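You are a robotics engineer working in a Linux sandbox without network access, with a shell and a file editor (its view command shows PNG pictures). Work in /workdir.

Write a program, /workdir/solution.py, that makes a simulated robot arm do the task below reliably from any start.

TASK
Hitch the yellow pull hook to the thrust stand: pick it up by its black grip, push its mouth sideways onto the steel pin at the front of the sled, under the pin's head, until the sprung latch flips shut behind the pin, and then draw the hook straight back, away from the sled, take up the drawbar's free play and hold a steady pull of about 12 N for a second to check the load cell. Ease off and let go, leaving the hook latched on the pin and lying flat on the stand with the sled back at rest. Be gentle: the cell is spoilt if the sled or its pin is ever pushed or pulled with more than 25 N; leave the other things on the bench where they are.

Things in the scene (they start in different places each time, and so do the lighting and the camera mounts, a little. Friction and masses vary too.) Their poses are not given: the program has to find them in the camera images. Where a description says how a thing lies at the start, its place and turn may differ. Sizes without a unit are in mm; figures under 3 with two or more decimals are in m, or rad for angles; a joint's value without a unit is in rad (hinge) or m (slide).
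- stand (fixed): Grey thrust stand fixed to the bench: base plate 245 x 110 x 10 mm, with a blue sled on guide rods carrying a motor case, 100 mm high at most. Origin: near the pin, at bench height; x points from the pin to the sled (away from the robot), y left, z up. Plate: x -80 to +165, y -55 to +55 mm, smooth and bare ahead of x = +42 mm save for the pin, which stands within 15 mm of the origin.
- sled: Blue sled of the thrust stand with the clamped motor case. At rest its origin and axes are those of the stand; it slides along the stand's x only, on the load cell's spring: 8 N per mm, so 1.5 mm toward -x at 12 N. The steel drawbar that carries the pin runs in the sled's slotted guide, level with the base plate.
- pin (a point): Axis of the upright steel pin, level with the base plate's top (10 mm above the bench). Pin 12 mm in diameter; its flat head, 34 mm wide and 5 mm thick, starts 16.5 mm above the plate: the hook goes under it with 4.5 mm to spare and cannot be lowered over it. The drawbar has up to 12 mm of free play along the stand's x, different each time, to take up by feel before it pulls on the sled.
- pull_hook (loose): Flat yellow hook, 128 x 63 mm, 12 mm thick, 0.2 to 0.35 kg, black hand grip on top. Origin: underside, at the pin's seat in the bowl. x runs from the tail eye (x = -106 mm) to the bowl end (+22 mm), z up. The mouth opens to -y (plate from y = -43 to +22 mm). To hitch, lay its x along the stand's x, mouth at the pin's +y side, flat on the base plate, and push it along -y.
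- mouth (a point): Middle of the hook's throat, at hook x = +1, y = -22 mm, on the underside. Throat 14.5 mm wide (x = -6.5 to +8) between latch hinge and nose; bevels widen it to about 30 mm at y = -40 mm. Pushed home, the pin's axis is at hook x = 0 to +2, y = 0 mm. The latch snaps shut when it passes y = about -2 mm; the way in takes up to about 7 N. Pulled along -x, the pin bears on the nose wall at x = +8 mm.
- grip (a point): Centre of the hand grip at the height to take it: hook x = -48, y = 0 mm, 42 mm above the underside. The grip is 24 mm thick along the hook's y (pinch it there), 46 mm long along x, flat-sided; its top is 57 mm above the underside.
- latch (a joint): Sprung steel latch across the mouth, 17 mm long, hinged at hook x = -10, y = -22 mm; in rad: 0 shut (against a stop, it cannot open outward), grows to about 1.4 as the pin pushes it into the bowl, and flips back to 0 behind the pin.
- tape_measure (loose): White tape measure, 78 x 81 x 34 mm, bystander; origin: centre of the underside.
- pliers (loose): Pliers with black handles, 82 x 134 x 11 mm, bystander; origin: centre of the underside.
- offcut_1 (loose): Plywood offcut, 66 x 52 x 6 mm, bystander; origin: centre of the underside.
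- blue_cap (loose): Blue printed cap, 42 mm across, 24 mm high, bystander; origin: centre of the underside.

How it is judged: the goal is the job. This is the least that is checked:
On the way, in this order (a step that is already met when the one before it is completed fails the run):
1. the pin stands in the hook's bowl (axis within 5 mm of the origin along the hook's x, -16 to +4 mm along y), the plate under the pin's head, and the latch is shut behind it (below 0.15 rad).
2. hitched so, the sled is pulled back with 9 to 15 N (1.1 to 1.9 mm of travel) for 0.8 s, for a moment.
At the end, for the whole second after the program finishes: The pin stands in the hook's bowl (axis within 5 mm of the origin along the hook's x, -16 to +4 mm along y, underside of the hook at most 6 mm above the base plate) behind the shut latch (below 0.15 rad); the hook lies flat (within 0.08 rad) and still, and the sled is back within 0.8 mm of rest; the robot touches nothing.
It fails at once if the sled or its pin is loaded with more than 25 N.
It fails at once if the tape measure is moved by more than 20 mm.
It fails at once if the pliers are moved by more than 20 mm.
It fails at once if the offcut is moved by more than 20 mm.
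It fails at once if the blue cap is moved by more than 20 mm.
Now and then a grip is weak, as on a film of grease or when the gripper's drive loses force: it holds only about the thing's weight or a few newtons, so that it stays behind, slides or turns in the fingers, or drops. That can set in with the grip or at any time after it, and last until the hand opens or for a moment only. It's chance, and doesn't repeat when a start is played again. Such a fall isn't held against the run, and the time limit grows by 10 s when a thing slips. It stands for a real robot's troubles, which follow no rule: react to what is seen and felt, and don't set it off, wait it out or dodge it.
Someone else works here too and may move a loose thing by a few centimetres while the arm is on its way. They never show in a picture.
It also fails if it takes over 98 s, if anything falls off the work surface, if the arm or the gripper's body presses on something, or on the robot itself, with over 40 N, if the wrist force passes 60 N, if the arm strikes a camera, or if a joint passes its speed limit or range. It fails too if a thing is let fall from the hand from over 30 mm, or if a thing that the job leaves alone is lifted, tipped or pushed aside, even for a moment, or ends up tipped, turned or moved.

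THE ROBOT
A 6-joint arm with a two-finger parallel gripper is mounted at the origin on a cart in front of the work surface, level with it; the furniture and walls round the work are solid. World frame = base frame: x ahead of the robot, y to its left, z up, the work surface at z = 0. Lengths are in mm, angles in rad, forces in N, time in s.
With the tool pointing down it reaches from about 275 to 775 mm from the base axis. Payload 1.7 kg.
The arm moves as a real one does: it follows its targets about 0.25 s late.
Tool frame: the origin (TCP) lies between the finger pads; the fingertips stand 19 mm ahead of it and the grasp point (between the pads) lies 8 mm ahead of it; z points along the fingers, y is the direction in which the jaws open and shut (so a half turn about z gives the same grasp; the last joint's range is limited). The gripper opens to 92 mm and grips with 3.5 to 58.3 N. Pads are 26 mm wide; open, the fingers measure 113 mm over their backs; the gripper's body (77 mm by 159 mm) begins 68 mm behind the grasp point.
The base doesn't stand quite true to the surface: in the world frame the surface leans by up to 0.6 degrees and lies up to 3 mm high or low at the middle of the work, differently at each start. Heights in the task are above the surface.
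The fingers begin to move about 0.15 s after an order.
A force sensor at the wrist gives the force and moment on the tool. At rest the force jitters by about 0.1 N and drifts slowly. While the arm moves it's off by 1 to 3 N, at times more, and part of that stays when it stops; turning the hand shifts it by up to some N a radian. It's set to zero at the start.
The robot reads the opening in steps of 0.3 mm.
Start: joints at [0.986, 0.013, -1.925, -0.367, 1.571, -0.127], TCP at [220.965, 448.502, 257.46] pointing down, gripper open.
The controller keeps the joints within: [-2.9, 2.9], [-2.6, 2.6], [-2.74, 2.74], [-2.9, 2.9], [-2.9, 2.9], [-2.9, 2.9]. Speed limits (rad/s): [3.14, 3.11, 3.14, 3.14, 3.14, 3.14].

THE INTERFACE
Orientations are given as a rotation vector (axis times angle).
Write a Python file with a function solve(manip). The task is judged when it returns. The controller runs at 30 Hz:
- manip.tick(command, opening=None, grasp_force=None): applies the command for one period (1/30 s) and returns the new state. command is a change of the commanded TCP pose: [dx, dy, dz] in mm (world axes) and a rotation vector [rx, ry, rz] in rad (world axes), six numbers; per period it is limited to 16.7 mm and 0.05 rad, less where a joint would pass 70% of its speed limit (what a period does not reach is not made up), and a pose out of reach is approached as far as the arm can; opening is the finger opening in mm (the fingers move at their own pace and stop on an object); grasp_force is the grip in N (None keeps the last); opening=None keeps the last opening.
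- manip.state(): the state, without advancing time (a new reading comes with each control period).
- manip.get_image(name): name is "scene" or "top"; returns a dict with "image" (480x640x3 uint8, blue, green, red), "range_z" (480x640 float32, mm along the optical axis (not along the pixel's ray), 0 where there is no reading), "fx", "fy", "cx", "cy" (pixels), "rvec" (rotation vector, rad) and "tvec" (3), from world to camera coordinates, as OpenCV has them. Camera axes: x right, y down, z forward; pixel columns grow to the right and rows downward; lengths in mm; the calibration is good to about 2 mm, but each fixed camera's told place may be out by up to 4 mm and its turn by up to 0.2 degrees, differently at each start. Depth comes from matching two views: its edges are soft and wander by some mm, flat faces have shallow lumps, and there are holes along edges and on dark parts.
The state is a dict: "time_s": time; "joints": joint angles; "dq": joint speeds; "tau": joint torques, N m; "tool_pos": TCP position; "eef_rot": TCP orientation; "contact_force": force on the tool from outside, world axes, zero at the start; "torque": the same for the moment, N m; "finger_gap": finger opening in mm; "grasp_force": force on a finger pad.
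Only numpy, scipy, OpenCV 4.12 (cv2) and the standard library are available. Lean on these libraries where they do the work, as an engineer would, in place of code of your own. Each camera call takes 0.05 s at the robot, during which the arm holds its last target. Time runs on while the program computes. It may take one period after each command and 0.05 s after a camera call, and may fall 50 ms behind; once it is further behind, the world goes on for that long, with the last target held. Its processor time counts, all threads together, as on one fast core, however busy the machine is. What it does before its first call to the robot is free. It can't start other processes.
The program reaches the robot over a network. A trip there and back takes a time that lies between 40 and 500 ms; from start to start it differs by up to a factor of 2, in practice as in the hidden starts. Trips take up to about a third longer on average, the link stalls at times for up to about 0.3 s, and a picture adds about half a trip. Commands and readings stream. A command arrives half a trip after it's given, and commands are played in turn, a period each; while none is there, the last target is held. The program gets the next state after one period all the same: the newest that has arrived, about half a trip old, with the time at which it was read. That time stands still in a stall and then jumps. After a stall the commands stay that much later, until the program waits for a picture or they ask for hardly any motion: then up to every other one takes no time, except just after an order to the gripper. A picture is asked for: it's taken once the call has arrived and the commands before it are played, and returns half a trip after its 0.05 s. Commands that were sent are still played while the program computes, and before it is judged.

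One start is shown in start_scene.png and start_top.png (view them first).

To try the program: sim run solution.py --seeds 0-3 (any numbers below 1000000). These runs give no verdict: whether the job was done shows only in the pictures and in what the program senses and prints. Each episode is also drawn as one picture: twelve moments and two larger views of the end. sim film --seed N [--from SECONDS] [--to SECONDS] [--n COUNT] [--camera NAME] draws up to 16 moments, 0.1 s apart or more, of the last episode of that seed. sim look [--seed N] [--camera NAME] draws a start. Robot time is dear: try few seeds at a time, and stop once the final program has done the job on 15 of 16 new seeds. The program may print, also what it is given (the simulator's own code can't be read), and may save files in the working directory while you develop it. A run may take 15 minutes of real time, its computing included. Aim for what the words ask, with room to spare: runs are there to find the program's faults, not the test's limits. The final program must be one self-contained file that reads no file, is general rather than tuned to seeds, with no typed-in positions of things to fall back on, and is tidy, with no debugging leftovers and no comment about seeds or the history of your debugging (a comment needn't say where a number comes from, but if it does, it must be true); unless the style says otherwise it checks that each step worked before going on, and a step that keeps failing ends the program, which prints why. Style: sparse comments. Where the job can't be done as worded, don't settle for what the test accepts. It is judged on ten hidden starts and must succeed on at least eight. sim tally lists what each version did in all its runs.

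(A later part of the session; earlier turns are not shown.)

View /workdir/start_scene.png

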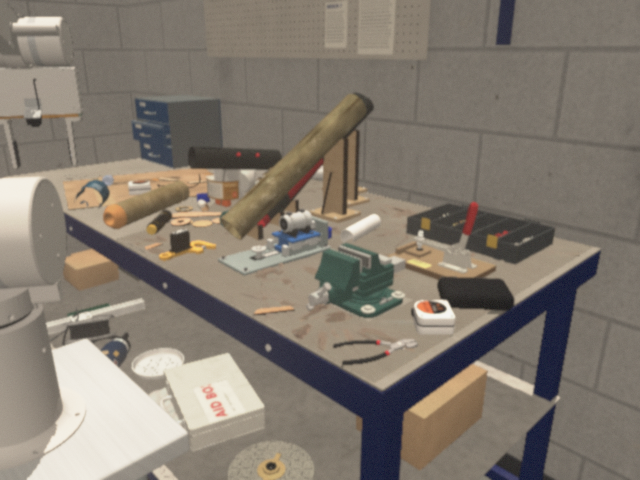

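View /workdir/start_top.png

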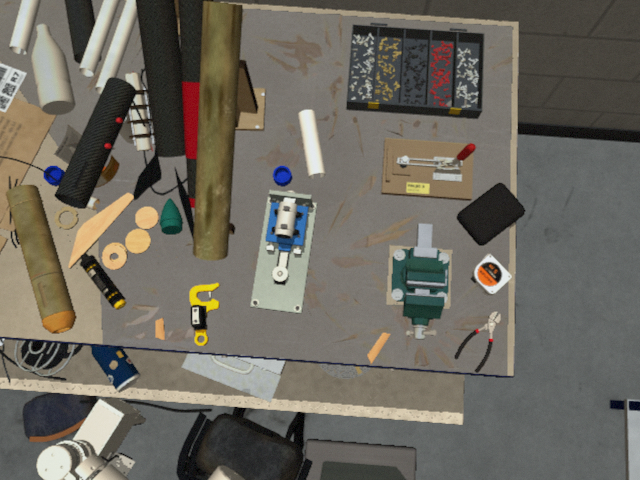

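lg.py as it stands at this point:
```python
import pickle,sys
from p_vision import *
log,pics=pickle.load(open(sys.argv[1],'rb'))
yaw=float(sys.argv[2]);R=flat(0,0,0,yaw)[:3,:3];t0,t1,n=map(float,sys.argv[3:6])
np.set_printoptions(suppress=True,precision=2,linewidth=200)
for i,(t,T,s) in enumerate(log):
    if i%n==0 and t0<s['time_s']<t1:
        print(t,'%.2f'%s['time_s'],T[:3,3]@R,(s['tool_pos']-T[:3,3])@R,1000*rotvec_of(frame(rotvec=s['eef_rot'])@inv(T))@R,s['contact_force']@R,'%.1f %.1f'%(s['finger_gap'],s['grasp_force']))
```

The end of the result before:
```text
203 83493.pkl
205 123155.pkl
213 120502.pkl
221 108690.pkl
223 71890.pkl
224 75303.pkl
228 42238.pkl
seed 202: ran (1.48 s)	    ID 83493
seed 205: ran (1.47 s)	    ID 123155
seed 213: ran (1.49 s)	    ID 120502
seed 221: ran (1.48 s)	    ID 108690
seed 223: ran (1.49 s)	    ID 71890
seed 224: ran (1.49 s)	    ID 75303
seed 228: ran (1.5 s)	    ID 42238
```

```bash
cd /workdir; cat solution.py dbg_tail.py > dbg.py; for s in 202 205 213 221 228; do sim run dbg.py --seeds $s > o$s.txt 2>&1; done; cat o202.txt o205.txt o213.txt o221.txt o228.txt
```

```text
seed 202: ran (110.41 s, 0.96 s of it while the program computed)
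  peaks (forces smoothed over 0.04 s; joint_speed as a share of its limit): {'wrist_N': 13.17, 'joint_speed': 0.27}
  printed:
       loc 0.4 [630.7  264.67   0.  ] yaw 0.24 tilt 0.00 ov 0.84 pin [-173.36 -142.57   10.  ] [-0.5 -0.5]
       loc 3.9 [630.8  264.76   0.  ] yaw 0.26 tilt 0.00 ov 0.90 pin [-175.61 -140.     10.  ] [-0.5 -0.5]
       side [-5.44  0.   -3.15] 0.000 0.84
     pick_up 0.1-7.1 Fmax [1.79 3.83 2.29] pin [-175.75 -139.56   10.17] plate 10.0
       side [-1.01  0.   -1.9 ] -0.005 0.88
       side [-1.2   0.   -1.62] -0.014 0.87
       side [-1.06  0.   -1.33] -0.020 0.87
     carry 7.1-17.7 Fmax [ 1.98  1.27 10.38] pin [ -0.67 -54.76  -1.58] plate 10.1
     hitch 17.7-30.4 Fmax [4.34 8.29 1.51] pin [ 2.93 -3.   -1.51] plate 10.1
     pull 30.4-41.9 Fmax [6.82 0.72 4.05] pin [16.05 -3.   -0.2 ] plate 10.1
    41.9 s: the pull was 6.3 N
     let_go 41.9-45.5 Fmax [7.28 0.91 8.34] pin [ 14.03  -2.91 -48.65] plate 10.1
       loc 45.6 [483.38  86.98  10.11] yaw 0.09 tilt 0.00 ov 0.93 pin [ 1.4  -2.93 -0.11] [-12.   -0.5]
     pick_up 45.5-48.7 Fmax [1.33 2.   1.2 ] pin [ 1.18 -2.49 -0.28] plate 10.1
     skim 48.7-50.9 Fmax [0.92 0.71 3.47] pin [ 1.61 -1.95 -1.48] plate 10.1
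     pull 50.9-58.0 Fmax [6.69 0.86 4.16] pin [ 3.79 -2.41 -0.47] plate 10.1
    58.0 s: the pull was 6.2 N
     let_go 58.0-61.4 Fmax [7.4  0.94 8.21] pin [  1.97  -2.34 -49.1 ] plate 10.1
       loc 61.6 [483.23  86.55  10.11] yaw 0.09 tilt 0.00 ov 0.92 pin [ 1.6  -2.02 -0.11] [-12.   -0.5]
     pick_up 61.4-65.7 Fmax [0.99 1.13 1.19] pin [ 1.41 -2.52 -0.3 ] plate 10.1
    65.7 s: the fingers did not close firmly on the grip
     let_go 65.7-69.8 Fmax [1.13 1.05 1.41] pin [  1.51  -2.19 -46.19] plate 10.1
       loc 70.0 [483.01  87.22  10.11] yaw 0.11 tilt 0.00 ov 0.92 pin [ 1.69 -2.75 -0.11] [-12.   -0.5]
     pick_up 69.8-73.0 Fmax [1.43 3.05 1.88] pin [ 1.48 -2.51 -0.23] plate 10.1
     skim 73.0-75.3 Fmax [0.6  1.4  3.25] pin [ 1.65 -2.31 -1.7 ] plate 10.1
     pull 75.3-82.2 Fmax [6.64 1.18 4.12] pin [ 4.   -2.54 -0.41] plate 10.1
    82.2 s: the pull was 6.0 N
     let_go 82.2-85.7 Fmax [7.42 1.04 8.3 ] pin [  2.17  -2.47 -49.1 ] plate 10.1
       loc 85.9 [482.94  87.26  10.11] yaw 0.09 tilt 0.00 ov 0.92 pin [ 1.82 -2.49 -0.11] [-12.   -0.5]
     pick_up 85.7-89.0 Fmax [1.36 2.49 1.42] pin [ 1.73 -2.28 -0.27] plate 10.1
     skim 89.0-90.5 Fmax [0.71 0.54 2.48] pin [ 1.45 -2.41 -1.97] plate 10.1
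    90.5 s: the grip went slack
     let_go 90.5-93.4 Fmax [0.86 1.03 5.36] pin [  1.8   -2.23 -49.72] plate 10.1
       loc 93.6 [482.4   87.88  10.11] yaw 0.10 tilt 0.00 ov 0.93 pin [ 2.25 -2.93 -0.11] [-12.   -0.5]
     pick_up 93.4-96.7 Fmax [0.85 1.9  1.51] pin [ 2.36 -2.97 -0.26] plate 10.1
     skim 96.7-99.0 Fmax [0.62 0.85 2.66] pin [ 2.23 -2.63 -1.7 ] plate 10.1
     pull 99.0-105.5 Fmax [6.64 1.31 3.45] pin [ 4.02 -2.9  -0.45] plate 10.1
    105.5 s: the pull was 6.2 N
     let_go 105.5-109.0 Fmax [7.43 0.94 7.73] pin [  2.24  -2.84 -49.25] plate 10.1
    giving up after 6 attempts
    stand [496.87  86.6 ] 0.075 bias [ 0.2  -1.39  0.  ] minov 0.84 j3 -2.58 data/r_8488.pkl
seed 202 drawn, picture: /workdir/pics/film_91_202.png
1 run
seed 205: ran (43.09 s, 0.52 s of it while the program computed)
  peaks (forces smoothed over 0.04 s; joint_speed as a share of its limit): {'wrist_N': 13.6, 'joint_speed': 0.21}; upsets: ['pull_hook was moved 21 mm at 2.7 s']
  printed:
       loc 0.3 [537.43 261.78   0.  ] yaw -0.28 tilt 0.00 ov 0.87 pin [  76.99 -140.09   10.  ] [-9.5  0. ]
       loc 4.4 [534.57 241.24   0.  ] yaw -0.25 tilt 0.00 ov 0.89 pin [  70.36 -121.57   10.  ] [-10.   0.]
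       loc 5.6 [534.55 241.06   0.  ] yaw -0.24 tilt 0.00 ov 0.90 pin [  69.33 -121.97   10.  ] [-10.   0.]
       side [-1.72 -0.    4.79] -0.005 0.87
     pick_up 0.1-8.7 Fmax [2.81 1.88 2.05] pin [  68.94 -121.93   10.02] plate 10.0
       side [ 1.03 -0.   -1.25] 0.004 0.84
       side [ 0.64  0.   -1.38] 0.009 0.83
       side [ 0.03  0.   -1.23] 0.007 0.85
     carry 8.7-17.9 Fmax [2.62 1.35 9.48] pin [ -0.72 -54.68  -1.7 ] plate 10.1
     hitch 17.9-30.9 Fmax [1.44 7.65 1.38] pin [ 2.79 -2.11 -1.82] plate 10.1
    held a pull of 11.7 N
     pull 30.9-38.1 Fmax [12.16  1.2   2.34] pin [ 6.22 -3.41 -2.74] plate 10.1
     let_go 38.1-41.5 Fmax [1.41 0.95 5.35] pin [  5.98  -2.4  -49.  ] plate 10.1
       loc 41.6 [567.89 109.05  10.13] yaw -0.12 tilt 0.00 ov 0.91 pin [ 2.39 -2.46 -0.13] [-12.5   0. ]
    done: the hook lies on the pin, which is at x = 2.4, y = -2.5 mm in its bowl
    stand [582.38 104.76] -0.126 bias [-0.01 -0.03  0.  ] minov 0.87 j3 -2.27 data/r_12318.pkl
seed 205 drawn, picture: /workdir/pics/film_92_205.png
1 run
seed 213: ran (43.56 s, 0.32 s of it while the program computed)
  peaks (forces smoothed over 0.04 s; joint_speed as a share of its limit): {'wrist_N': 14.0, 'joint_speed': 0.26}
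  printed:
       loc 0.3 [555.82 366.83   0.  ] yaw 0.05 tilt 0.00 ov 0.85 pin [ -48.62 -237.47   10.  ] [-8.  -0.5]
       loc 3.6 [556.09 366.88   0.  ] yaw 0.04 tilt 0.00 ov 0.89 pin [ -45.69 -238.14   10.  ] [-8.  -0.5]
       side [ 4.87  0.   -3.73] -0.018 0.85
     pick_up 0.1-6.8 Fmax [3.33 1.96 2.  ] pin [ -45.26 -240.34    9.99] plate 10.0
       side [ 0.88  0.   -0.99] -0.028 0.82
       side [ 0.53 -0.   -1.4 ] -0.024 0.86
       side [ 0.36 -0.   -1.4 ] -0.020 0.89
     carry 6.8-17.0 Fmax [2.67 1.29 9.64] pin [ -0.26 -54.86  -1.16] plate 9.7
     hitch 17.0-30.4 Fmax [1.84 8.88 1.4 ] pin [ 3.29 -3.1  -0.4 ] plate 9.7
    held a pull of 12.2 N
     pull 30.4-38.5 Fmax [12.89  1.9   3.89] pin [ 7.58 -3.58 -0.92] plate 9.7
     let_go 38.5-41.9 Fmax [1.96 1.1  6.33] pin [  7.2   -3.57 -48.31] plate 9.7
       loc 42.1 [513.74 128.75   9.72] yaw -0.05 tilt 0.00 ov 0.91 pin [ 2.   -2.92  0.28] [-11.5   0. ]
    done: the hook lies on the pin, which is at x = 2.0, y = -2.9 mm in its bowl
    stand [527.06 124.86] -0.075 bias [-0.08  2.28  0.  ] minov 0.85 j3 -2.43 data/r_11821.pkl
seed 213 drawn, picture: /workdir/pics/film_93_213.png
1 run
seed 221: stopped at 6.41 s: the force at the wrist passed 60 N (6.41 s, 0.39 s of it while the program computed)
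  peaks (forces smoothed over 0.04 s; joint_speed as a share of its limit): {'wrist_N': 62.63, 'joint_speed': 0.21}; upsets: ['pull_hook was moved 17 mm at 2.6 s']
  printed:
       loc 0.4 [632.99 285.55   0.  ] yaw -0.21 tilt 0.00 ov 0.86 pin [ -63.94 -220.65   10.  ] [-12.   0.]
       loc 4.2 [646.49 294.82   0.  ] yaw -0.20 tilt 0.00 ov 0.89 pin [ -77.87 -231.64   10.  ] [-12.   0.]
       loc 5.7 [646.92 294.7    0.  ] yaw -0.19 tilt 0.00 ov 0.90 pin [ -80.76 -230.77   10.  ] [-12.   0.]
     pick_up 0.1-6.3 Fmax [33.01 12.17 25.69] pin [ -79.61 -232.29  -34.98] plate 10.0
    stand [536.87  83.63] 0.066 bias [0. 0. 0.] minov 0.86 j3 -2.08 data/r_10869.pkl
seed 221 drawn, picture: /workdir/pics/film_94_221.png
1 run
seed 228: ran (43.03 s, 0.75 s of it while the program computed)
  peaks (forces smoothed over 0.04 s; joint_speed as a share of its limit): {'wrist_N': 13.1, 'joint_speed': 0.32}
  printed:
       loc 0.4 [540.67 449.01   0.  ] yaw 0.33 tilt 0.00 ov 0.83 pin [ -68.85 -227.62   10.  ] [-8.  0.]
       loc 3.5 [541.31 448.62   0.  ] yaw 0.33 tilt 0.00 ov 0.89 pin [ -69.58 -226.96   10.  ] [-8.  0.]
       side [-1.75 -0.    1.71] 0.011 0.86
     pick_up 0.1-6.7 Fmax [2.43 2.3  1.71] pin [ -69.35 -228.48   10.18] plate 10.0
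       side [ 0.53  0.   -0.97] -0.015 0.85
       side [-0.93 -0.   -0.29] -0.025 0.86
       side [-1.15  0.   -0.72] -0.015 0.88
     carry 6.7-17.3 Fmax [1.94 1.24 8.74] pin [ -0.55 -54.35  -0.61] plate 9.2
     hitch 17.3-30.5 Fmax [1.61 7.81 1.68] pin [ 3.36 -2.87 -1.  ] plate 9.2
    held a pull of 11.9 N
     pull 30.5-37.9 Fmax [12.53  1.82  2.78] pin [ 7.25 -3.29 -0.72] plate 9.2
     let_go 37.9-41.4 Fmax [1.19 1.99 6.68] pin [  7.04  -3.29 -47.25] plate 9.2
       loc 41.6 [545.08 213.73   9.18] yaw -0.06 tilt 0.00 ov 0.93 pin [ 1.45 -3.38  0.82] [-11.5  -0. ]
    done: the hook lies on the pin, which is at x = 1.4, y = -3.4 mm in its bowl
    stand [557.77 209.22] -0.092 bias [-0.48  1.41  0.  ] minov 0.83 j3 -2.21 data/r_4078.pkl
seed 228 drawn, picture: /workdir/pics/film_95_228.png
1 run
```

```bash
cd /workdir; python3 lg.py data/r_8488.pkl 0.075 36 46 6; python3 lg.py data/r_10869.pkl 0 5 7 2
```

View /workdir/pics/film_94_221.png

View /workdir/pics/film_91_202.png

```text
pull 36.18 [435.05  51.38  58.91] [ 0.97 -0.09 -0.06] [-0.05 -0.19 -0.14] [ 2.38  0.19 -2.83] 23.9 51.9
pull 36.38 [434.57  51.38  58.91] [ 1.13 -0.12  0.09] [-0.06 -0.81 -0.23] [ 4.18  0.07 -3.19] 23.9 51.9
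pull 36.58 [434.18  51.38  58.91] [ 1.16 -0.13  0.19] [-0.06 -1.26 -0.28] [ 6.22  0.16 -3.83] 23.9 51.9
pull 36.78 [433.88  51.38  58.91] [ 1.24 -0.15  0.37] [-0.08 -1.99 -0.35] [ 7.18  0.19 -4.25] 23.9 51.9
pull 36.98 [433.63  51.38  58.91] [ 1.33 -0.17  0.5 ] [-0.11 -2.54 -0.41] [ 7.81 -0.01 -4.19] 23.9 51.9
pull 37.18 [433.42  51.38  58.91] [ 1.37 -0.19  0.58] [-0.12 -2.94 -0.45] [ 9.13 -0.2  -4.55] 23.9 51.9
pull 37.38 [433.24  51.38  58.91] [ 1.44 -0.2   0.71] [-0.14 -3.44 -0.5 ] [ 9.62 -0.03 -4.93] 23.9 51.9
pull 37.58 [433.09  51.38  58.91] [ 1.48 -0.21  0.77] [-0.14 -3.71 -0.54] [10.43 -0.08 -5.2 ] 23.9 51.9
pull 37.78 [432.97  51.38  58.91] [ 1.52 -0.23  0.84] [-0.26 -4.01 -0.37] [11.04  0.26 -5.43] 23.9 51.9
pull 37.98 [432.87  51.38  58.91] [ 1.54 -0.24  0.88] [-0.26 -4.19 -0.39] [11.59  0.21 -5.17] 23.9 51.9
pull 38.18 [432.81  51.38  58.91] [ 1.54 -0.24  0.91] [-0.27 -4.33 -0.4 ] [11.9  -0.01 -5.53] 23.9 51.9
pull 38.38 [432.76  51.38  58.91] [ 1.54 -0.24  0.94] [-0.27 -4.48 -0.42] [12.01  0.13 -5.63] 23.9 51.9
pull 38.58 [432.73  51.38  58.91] [ 1.54 -0.25  0.95] [-0.26 -4.53 -0.43] [12.15  0.18 -5.89] 23.9 51.9
pull 38.78 [432.71  51.38  58.91] [ 1.55 -0.25  0.99] [-0.27 -4.66 -0.46] [12.05  0.26 -5.6 ] 23.9 51.9
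pull 38.98 [432.71  51.38  58.91] [ 1.56 -0.25  1.03] [-0.27 -4.8  -0.45] [12.23 -0.22 -5.59] 23.9 51.9
pull 39.18 [432.7   51.38  58.91] [ 1.56 -0.25  1.03] [-0.27 -4.8  -0.44] [12.04  0.08 -5.68] 23.9 51.9
pull 39.38 [432.83  51.38  58.91] [ 1.44 -0.26  1.04] [-0.27 -4.81 -0.47] [12.08  0.28 -5.53] 23.9 51.9
pull 39.58 [434.37  51.38  58.91] [-0.1  -0.26  1.04] [-0.27 -4.82 -0.47] [12.18 -0.01 -5.49] 23.9 51.9
pull 39.78 [436.32  51.38  58.91] [-2.05 -0.26  1.04] [-0.28 -4.81 -0.46] [12.11 -0.   -5.53] 23.9 51.9
pull 39.98 [437.06  51.38  58.91] [-2.22 -0.28  0.37] [-0.23 -3.05 -0.46] [ 8.17 -0.09 -1.38] 23.9 51.9
pull 40.18 [437.06  51.38  58.91] [-1.7  -0.3  -0.88] [-0.1   0.7  -0.46] [ 6.3  -0.5  -2.05] 23.9 51.9
pull 40.38 [437.06  51.38  58.91] [-1.55 -0.3  -1.27] [-0.06  1.89 -0.47] [ 5.9  -0.17 -2.13] 23.9 51.9
pull 40.58 [437.06  51.38  58.91] [-1.52 -0.31 -1.36] [-0.05  2.16 -0.48] [ 5.4  -0.14 -2.06] 23.9 51.9
pull 40.78 [437.06  51.38  58.91] [-1.51 -0.3  -1.36] [-0.05  2.17 -0.46] [ 5.56 -0.35 -1.99] 23.9 51.9
pull 40.98 [437.06  51.38  58.91] [-1.51 -0.3  -1.37] [-0.05  2.18 -0.46] [ 5.63 -0.04 -1.82] 23.9 51.9
pull 41.18 [437.06  51.38  58.91] [-1.51 -0.3  -1.37] [-0.06  2.18 -0.46] [ 5.52  0.02 -2.12] 23.9 51.9
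pull 41.38 [437.06  51.38  58.91] [-1.51 -0.3  -1.36] [-0.06  2.17 -0.46] [ 5.68 -0.23 -2.03] 23.9 51.9
pull 41.58 [437.06  51.38  58.91] [-1.51 -0.3  -1.36] [-0.07  2.17 -0.45] [ 5.82 -0.28 -2.16] 23.9 51.9
pull 41.78 [437.06  51.38  58.91] [-1.51 -0.3  -1.36] [-0.06  2.15 -0.46] [ 5.52 -0.25 -1.8 ] 23.9 51.9
let_go 41.98 [437.06  51.38  58.91] [-1.5  -0.3  -1.36] [-0.06  2.15 -0.46] [ 5.71 -0.23 -1.87] 23.9 51.9
let_go 42.18 [437.06  51.38  58.58] [-1.51 -0.3  -1.03] [-0.05  2.17 -0.47] [ 5.56 -0.27 -1.99] 23.9 51.9
let_go 42.38 [437.06  51.38  58.18] [-1.49 -0.3  -0.62] [-0.05  2.12 -0.47] [ 5.48  0.16 -2.14] 23.9 51.9
let_go 42.58 [437.06  51.38  57.78] [-1.05 -0.31 -0.53] [-0.03  2.75 -0.47] [ 2.37  0.08 -2.15] 23.9 51.9
let_go 42.78 [437.06  51.38  57.38] [-0.66 -0.33 -0.07] [-0.05  2.22 -0.47] [ 0.34 -0.03 -2.94] 23.9 51.9
let_go 42.98 [437.06  51.38  56.98] [-0.07 -0.35  0.6 ] [-0.11  0.75 -0.47] [ 0.41 -0.46 -3.6 ] 23.9 51.9
let_go 43.18 [437.06  51.38  56.58] [ 0.39 -0.36  1.18] [-0.14 -0.34 -0.47] [ 0.53 -0.34 -2.86] 23.9 51.9
let_go 43.38 [437.06  51.38  56.18] [ 0.33 -0.36  1.01] [-0.14 -0.79 -0.47] [-0.11 -0.36 -0.83] 23.9 51.9
let_go 43.58 [437.06  51.38  55.98] [ 0.55 -0.37  1.19] [-0.2  -2.5  -0.46] [-1.07 -0.09  3.75] 23.9 51.9
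let_go 43.78 [437.06  51.38  55.98] [ 0.57 -0.38  0.85] [-0.22 -2.78 -0.49] [ 0.52  0.19 -0.29] 31.1 0.0
let_go 43.98 [437.07  51.38  56.28] [ 0.29 -0.36 -0.04] [-0.08 -1.43 -0.69] [ 0.27 -0.07  0.15] 80.1 0.0
let_go 44.18 [437.14  51.3   68.01] [  0.2   -0.27 -11.83] [-0.05 -0.86 -0.52] [-0.1   0.02 -0.22] 87.9 0.0
let_go 44.38 [437.26  51.15  87.9 ] [ -0.25  -0.12 -29.29] [ 0.27  5.29 -0.45] [-0.22 -0.85 -0.47] 87.9 0.0
let_go 44.58 [437.35  51.04 103.7 ] [  0.14  -0.02 -28.8 ] [ 0.19  2.92 -0.23] [ 0.55  0.09 -0.56] 87.9 0.0
let_go 44.78 [437.37  51.02 106.25] [  0.68  -0.02 -12.86] [ 0.08 -0.09 -0.2 ] [-0.57  0.44  0.73] 87.9 0.0
let_go 44.98 [437.37  51.02 106.25] [ 0.81 -0.03 -2.16] [ 0.   -2.75 -0.2 ] [-0.03  0.15 -0.19] 87.9 0.0
let_go 45.18 [437.37  51.02 106.25] [ 0.08 -0.   -1.16] [ 0.12  0.8  -0.2 ] [ 0.22 -0.06  0.06] 87.9 0.0
let_go 45.38 [437.37  51.02 106.25] [ 0.    0.   -0.61] [ 0.12  0.78 -0.2 ] [ 0.27 -0.14 -0.27] 87.9 0.0
pick_up 45.83 [437.39  50.96 104.04] [0.02 0.07 2.06] [-0.   -0.19 -0.77] [ 0.27  0.2  -0.19] 87.9 0.0
pick_up 5.01 [596.   304.87  97.2 ] [ 0.02 -1.31  0.44] [-0.42 -1.52 -2.78] [-0.12  0.12 -0.78] 87.9 0.0
pick_up 5.08 [596.   304.87  97.2 ] [ 0.26 -1.15  0.54] [-0.38 -1.48 -2.47] [-0.37  0.52 -0.83] 87.9 0.0
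pick_up 5.14 [596.   304.87  97.2 ] [ 0.43 -1.05  0.61] [-0.34 -1.48 -2.27] [-0.1   0.48 -0.98] 87.9 0.0
pick_up 5.21 [596.   304.87  97.2 ] [ 0.53 -0.98  0.62] [-0.33 -1.43 -2.14] [-0.45  0.43 -0.78] 87.9 0.0
pick_up 5.28 [596.   304.87  97.2 ] [ 0.58 -0.94  0.59] [-0.35 -1.34 -2.04] [-0.27  0.68 -0.81] 87.9 0.0
pick_up 5.34 [596.   304.87  97.2 ] [ 0.6  -0.92  0.55] [-0.38 -1.24 -1.97] [-0.28  0.59 -0.75] 87.9 0.0
pick_up 5.41 [596.   304.87  97.2 ] [ 0.62 -0.92  0.53] [-0.39 -1.21 -1.95] [-0.44  0.51 -0.67] 87.9 0.0
pick_up 5.47 [596.   304.87  97.2 ] [ 0.57 -0.78  0.51] [-0.39 -1.17 -1.72] [-0.65  0.72 -0.62] 87.9 0.0
pick_up 5.54 [596.   304.87  97.2 ] [ 0.43 -0.48  0.52] [-0.39 -1.18 -1.21] [-0.63  0.25 -0.96] 87.9 0.0
pick_up 5.84 [596.2  304.87  97.22] [-0.05  0.1   0.49] [-0.02  0.02  0.08] [-0.51  0.82 -0.57] 87.9 0.0
pick_up 5.91 [596.21 304.86  95.79] [-0.06  0.15  1.93] [-0.02 -0.04 -0.19] [-0.68  0.99 -0.46] 87.9 0.0
pick_up 5.97 [596.21 304.83  93.56] [-0.09  0.23  4.14] [ 0.09  0.   -0.58] [-0.86  0.84 -0.58] 87.9 0.0
pick_up 6.04 [596.22 304.79  90.65] [-0.11  0.26  6.91] [-0.03  0.09 -1.16] [-0.45  0.72 -0.57] 87.9 0.0
pick_up 6.11 [596.23 304.74  87.18] [-0.18  0.28  9.78] [-0.48  0.73 -1.8 ] [-0.59  1.14 -0.76] 87.9 0.0
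pick_up 6.17 [596.24 304.69  83.29] [-0.38  0.26 12.24] [-1.35  2.3  -2.36] [-0.15  0.89 -0.41] 87.9 0.0
pick_up 6.24 [596.25 304.64  79.08] [-0.37  0.37 14.89] [-1.11  1.84 -2.81] [-0.11  0.29  0.17] 87.9 0.0
pick_up 6.31 [596.26 304.58  74.69] [ 0.04  0.67 18.12] [-0.03 -1.42 -2.56] [-15.4   -6.    13.86] 87.9 9.9
pick_up 6.34 [596.27 304.55  72.46] [ 0.33  0.88 20.11] [ 0.45 -4.11 -1.27] [-32.14 -14.32  25.69] 87.9 20.1
```

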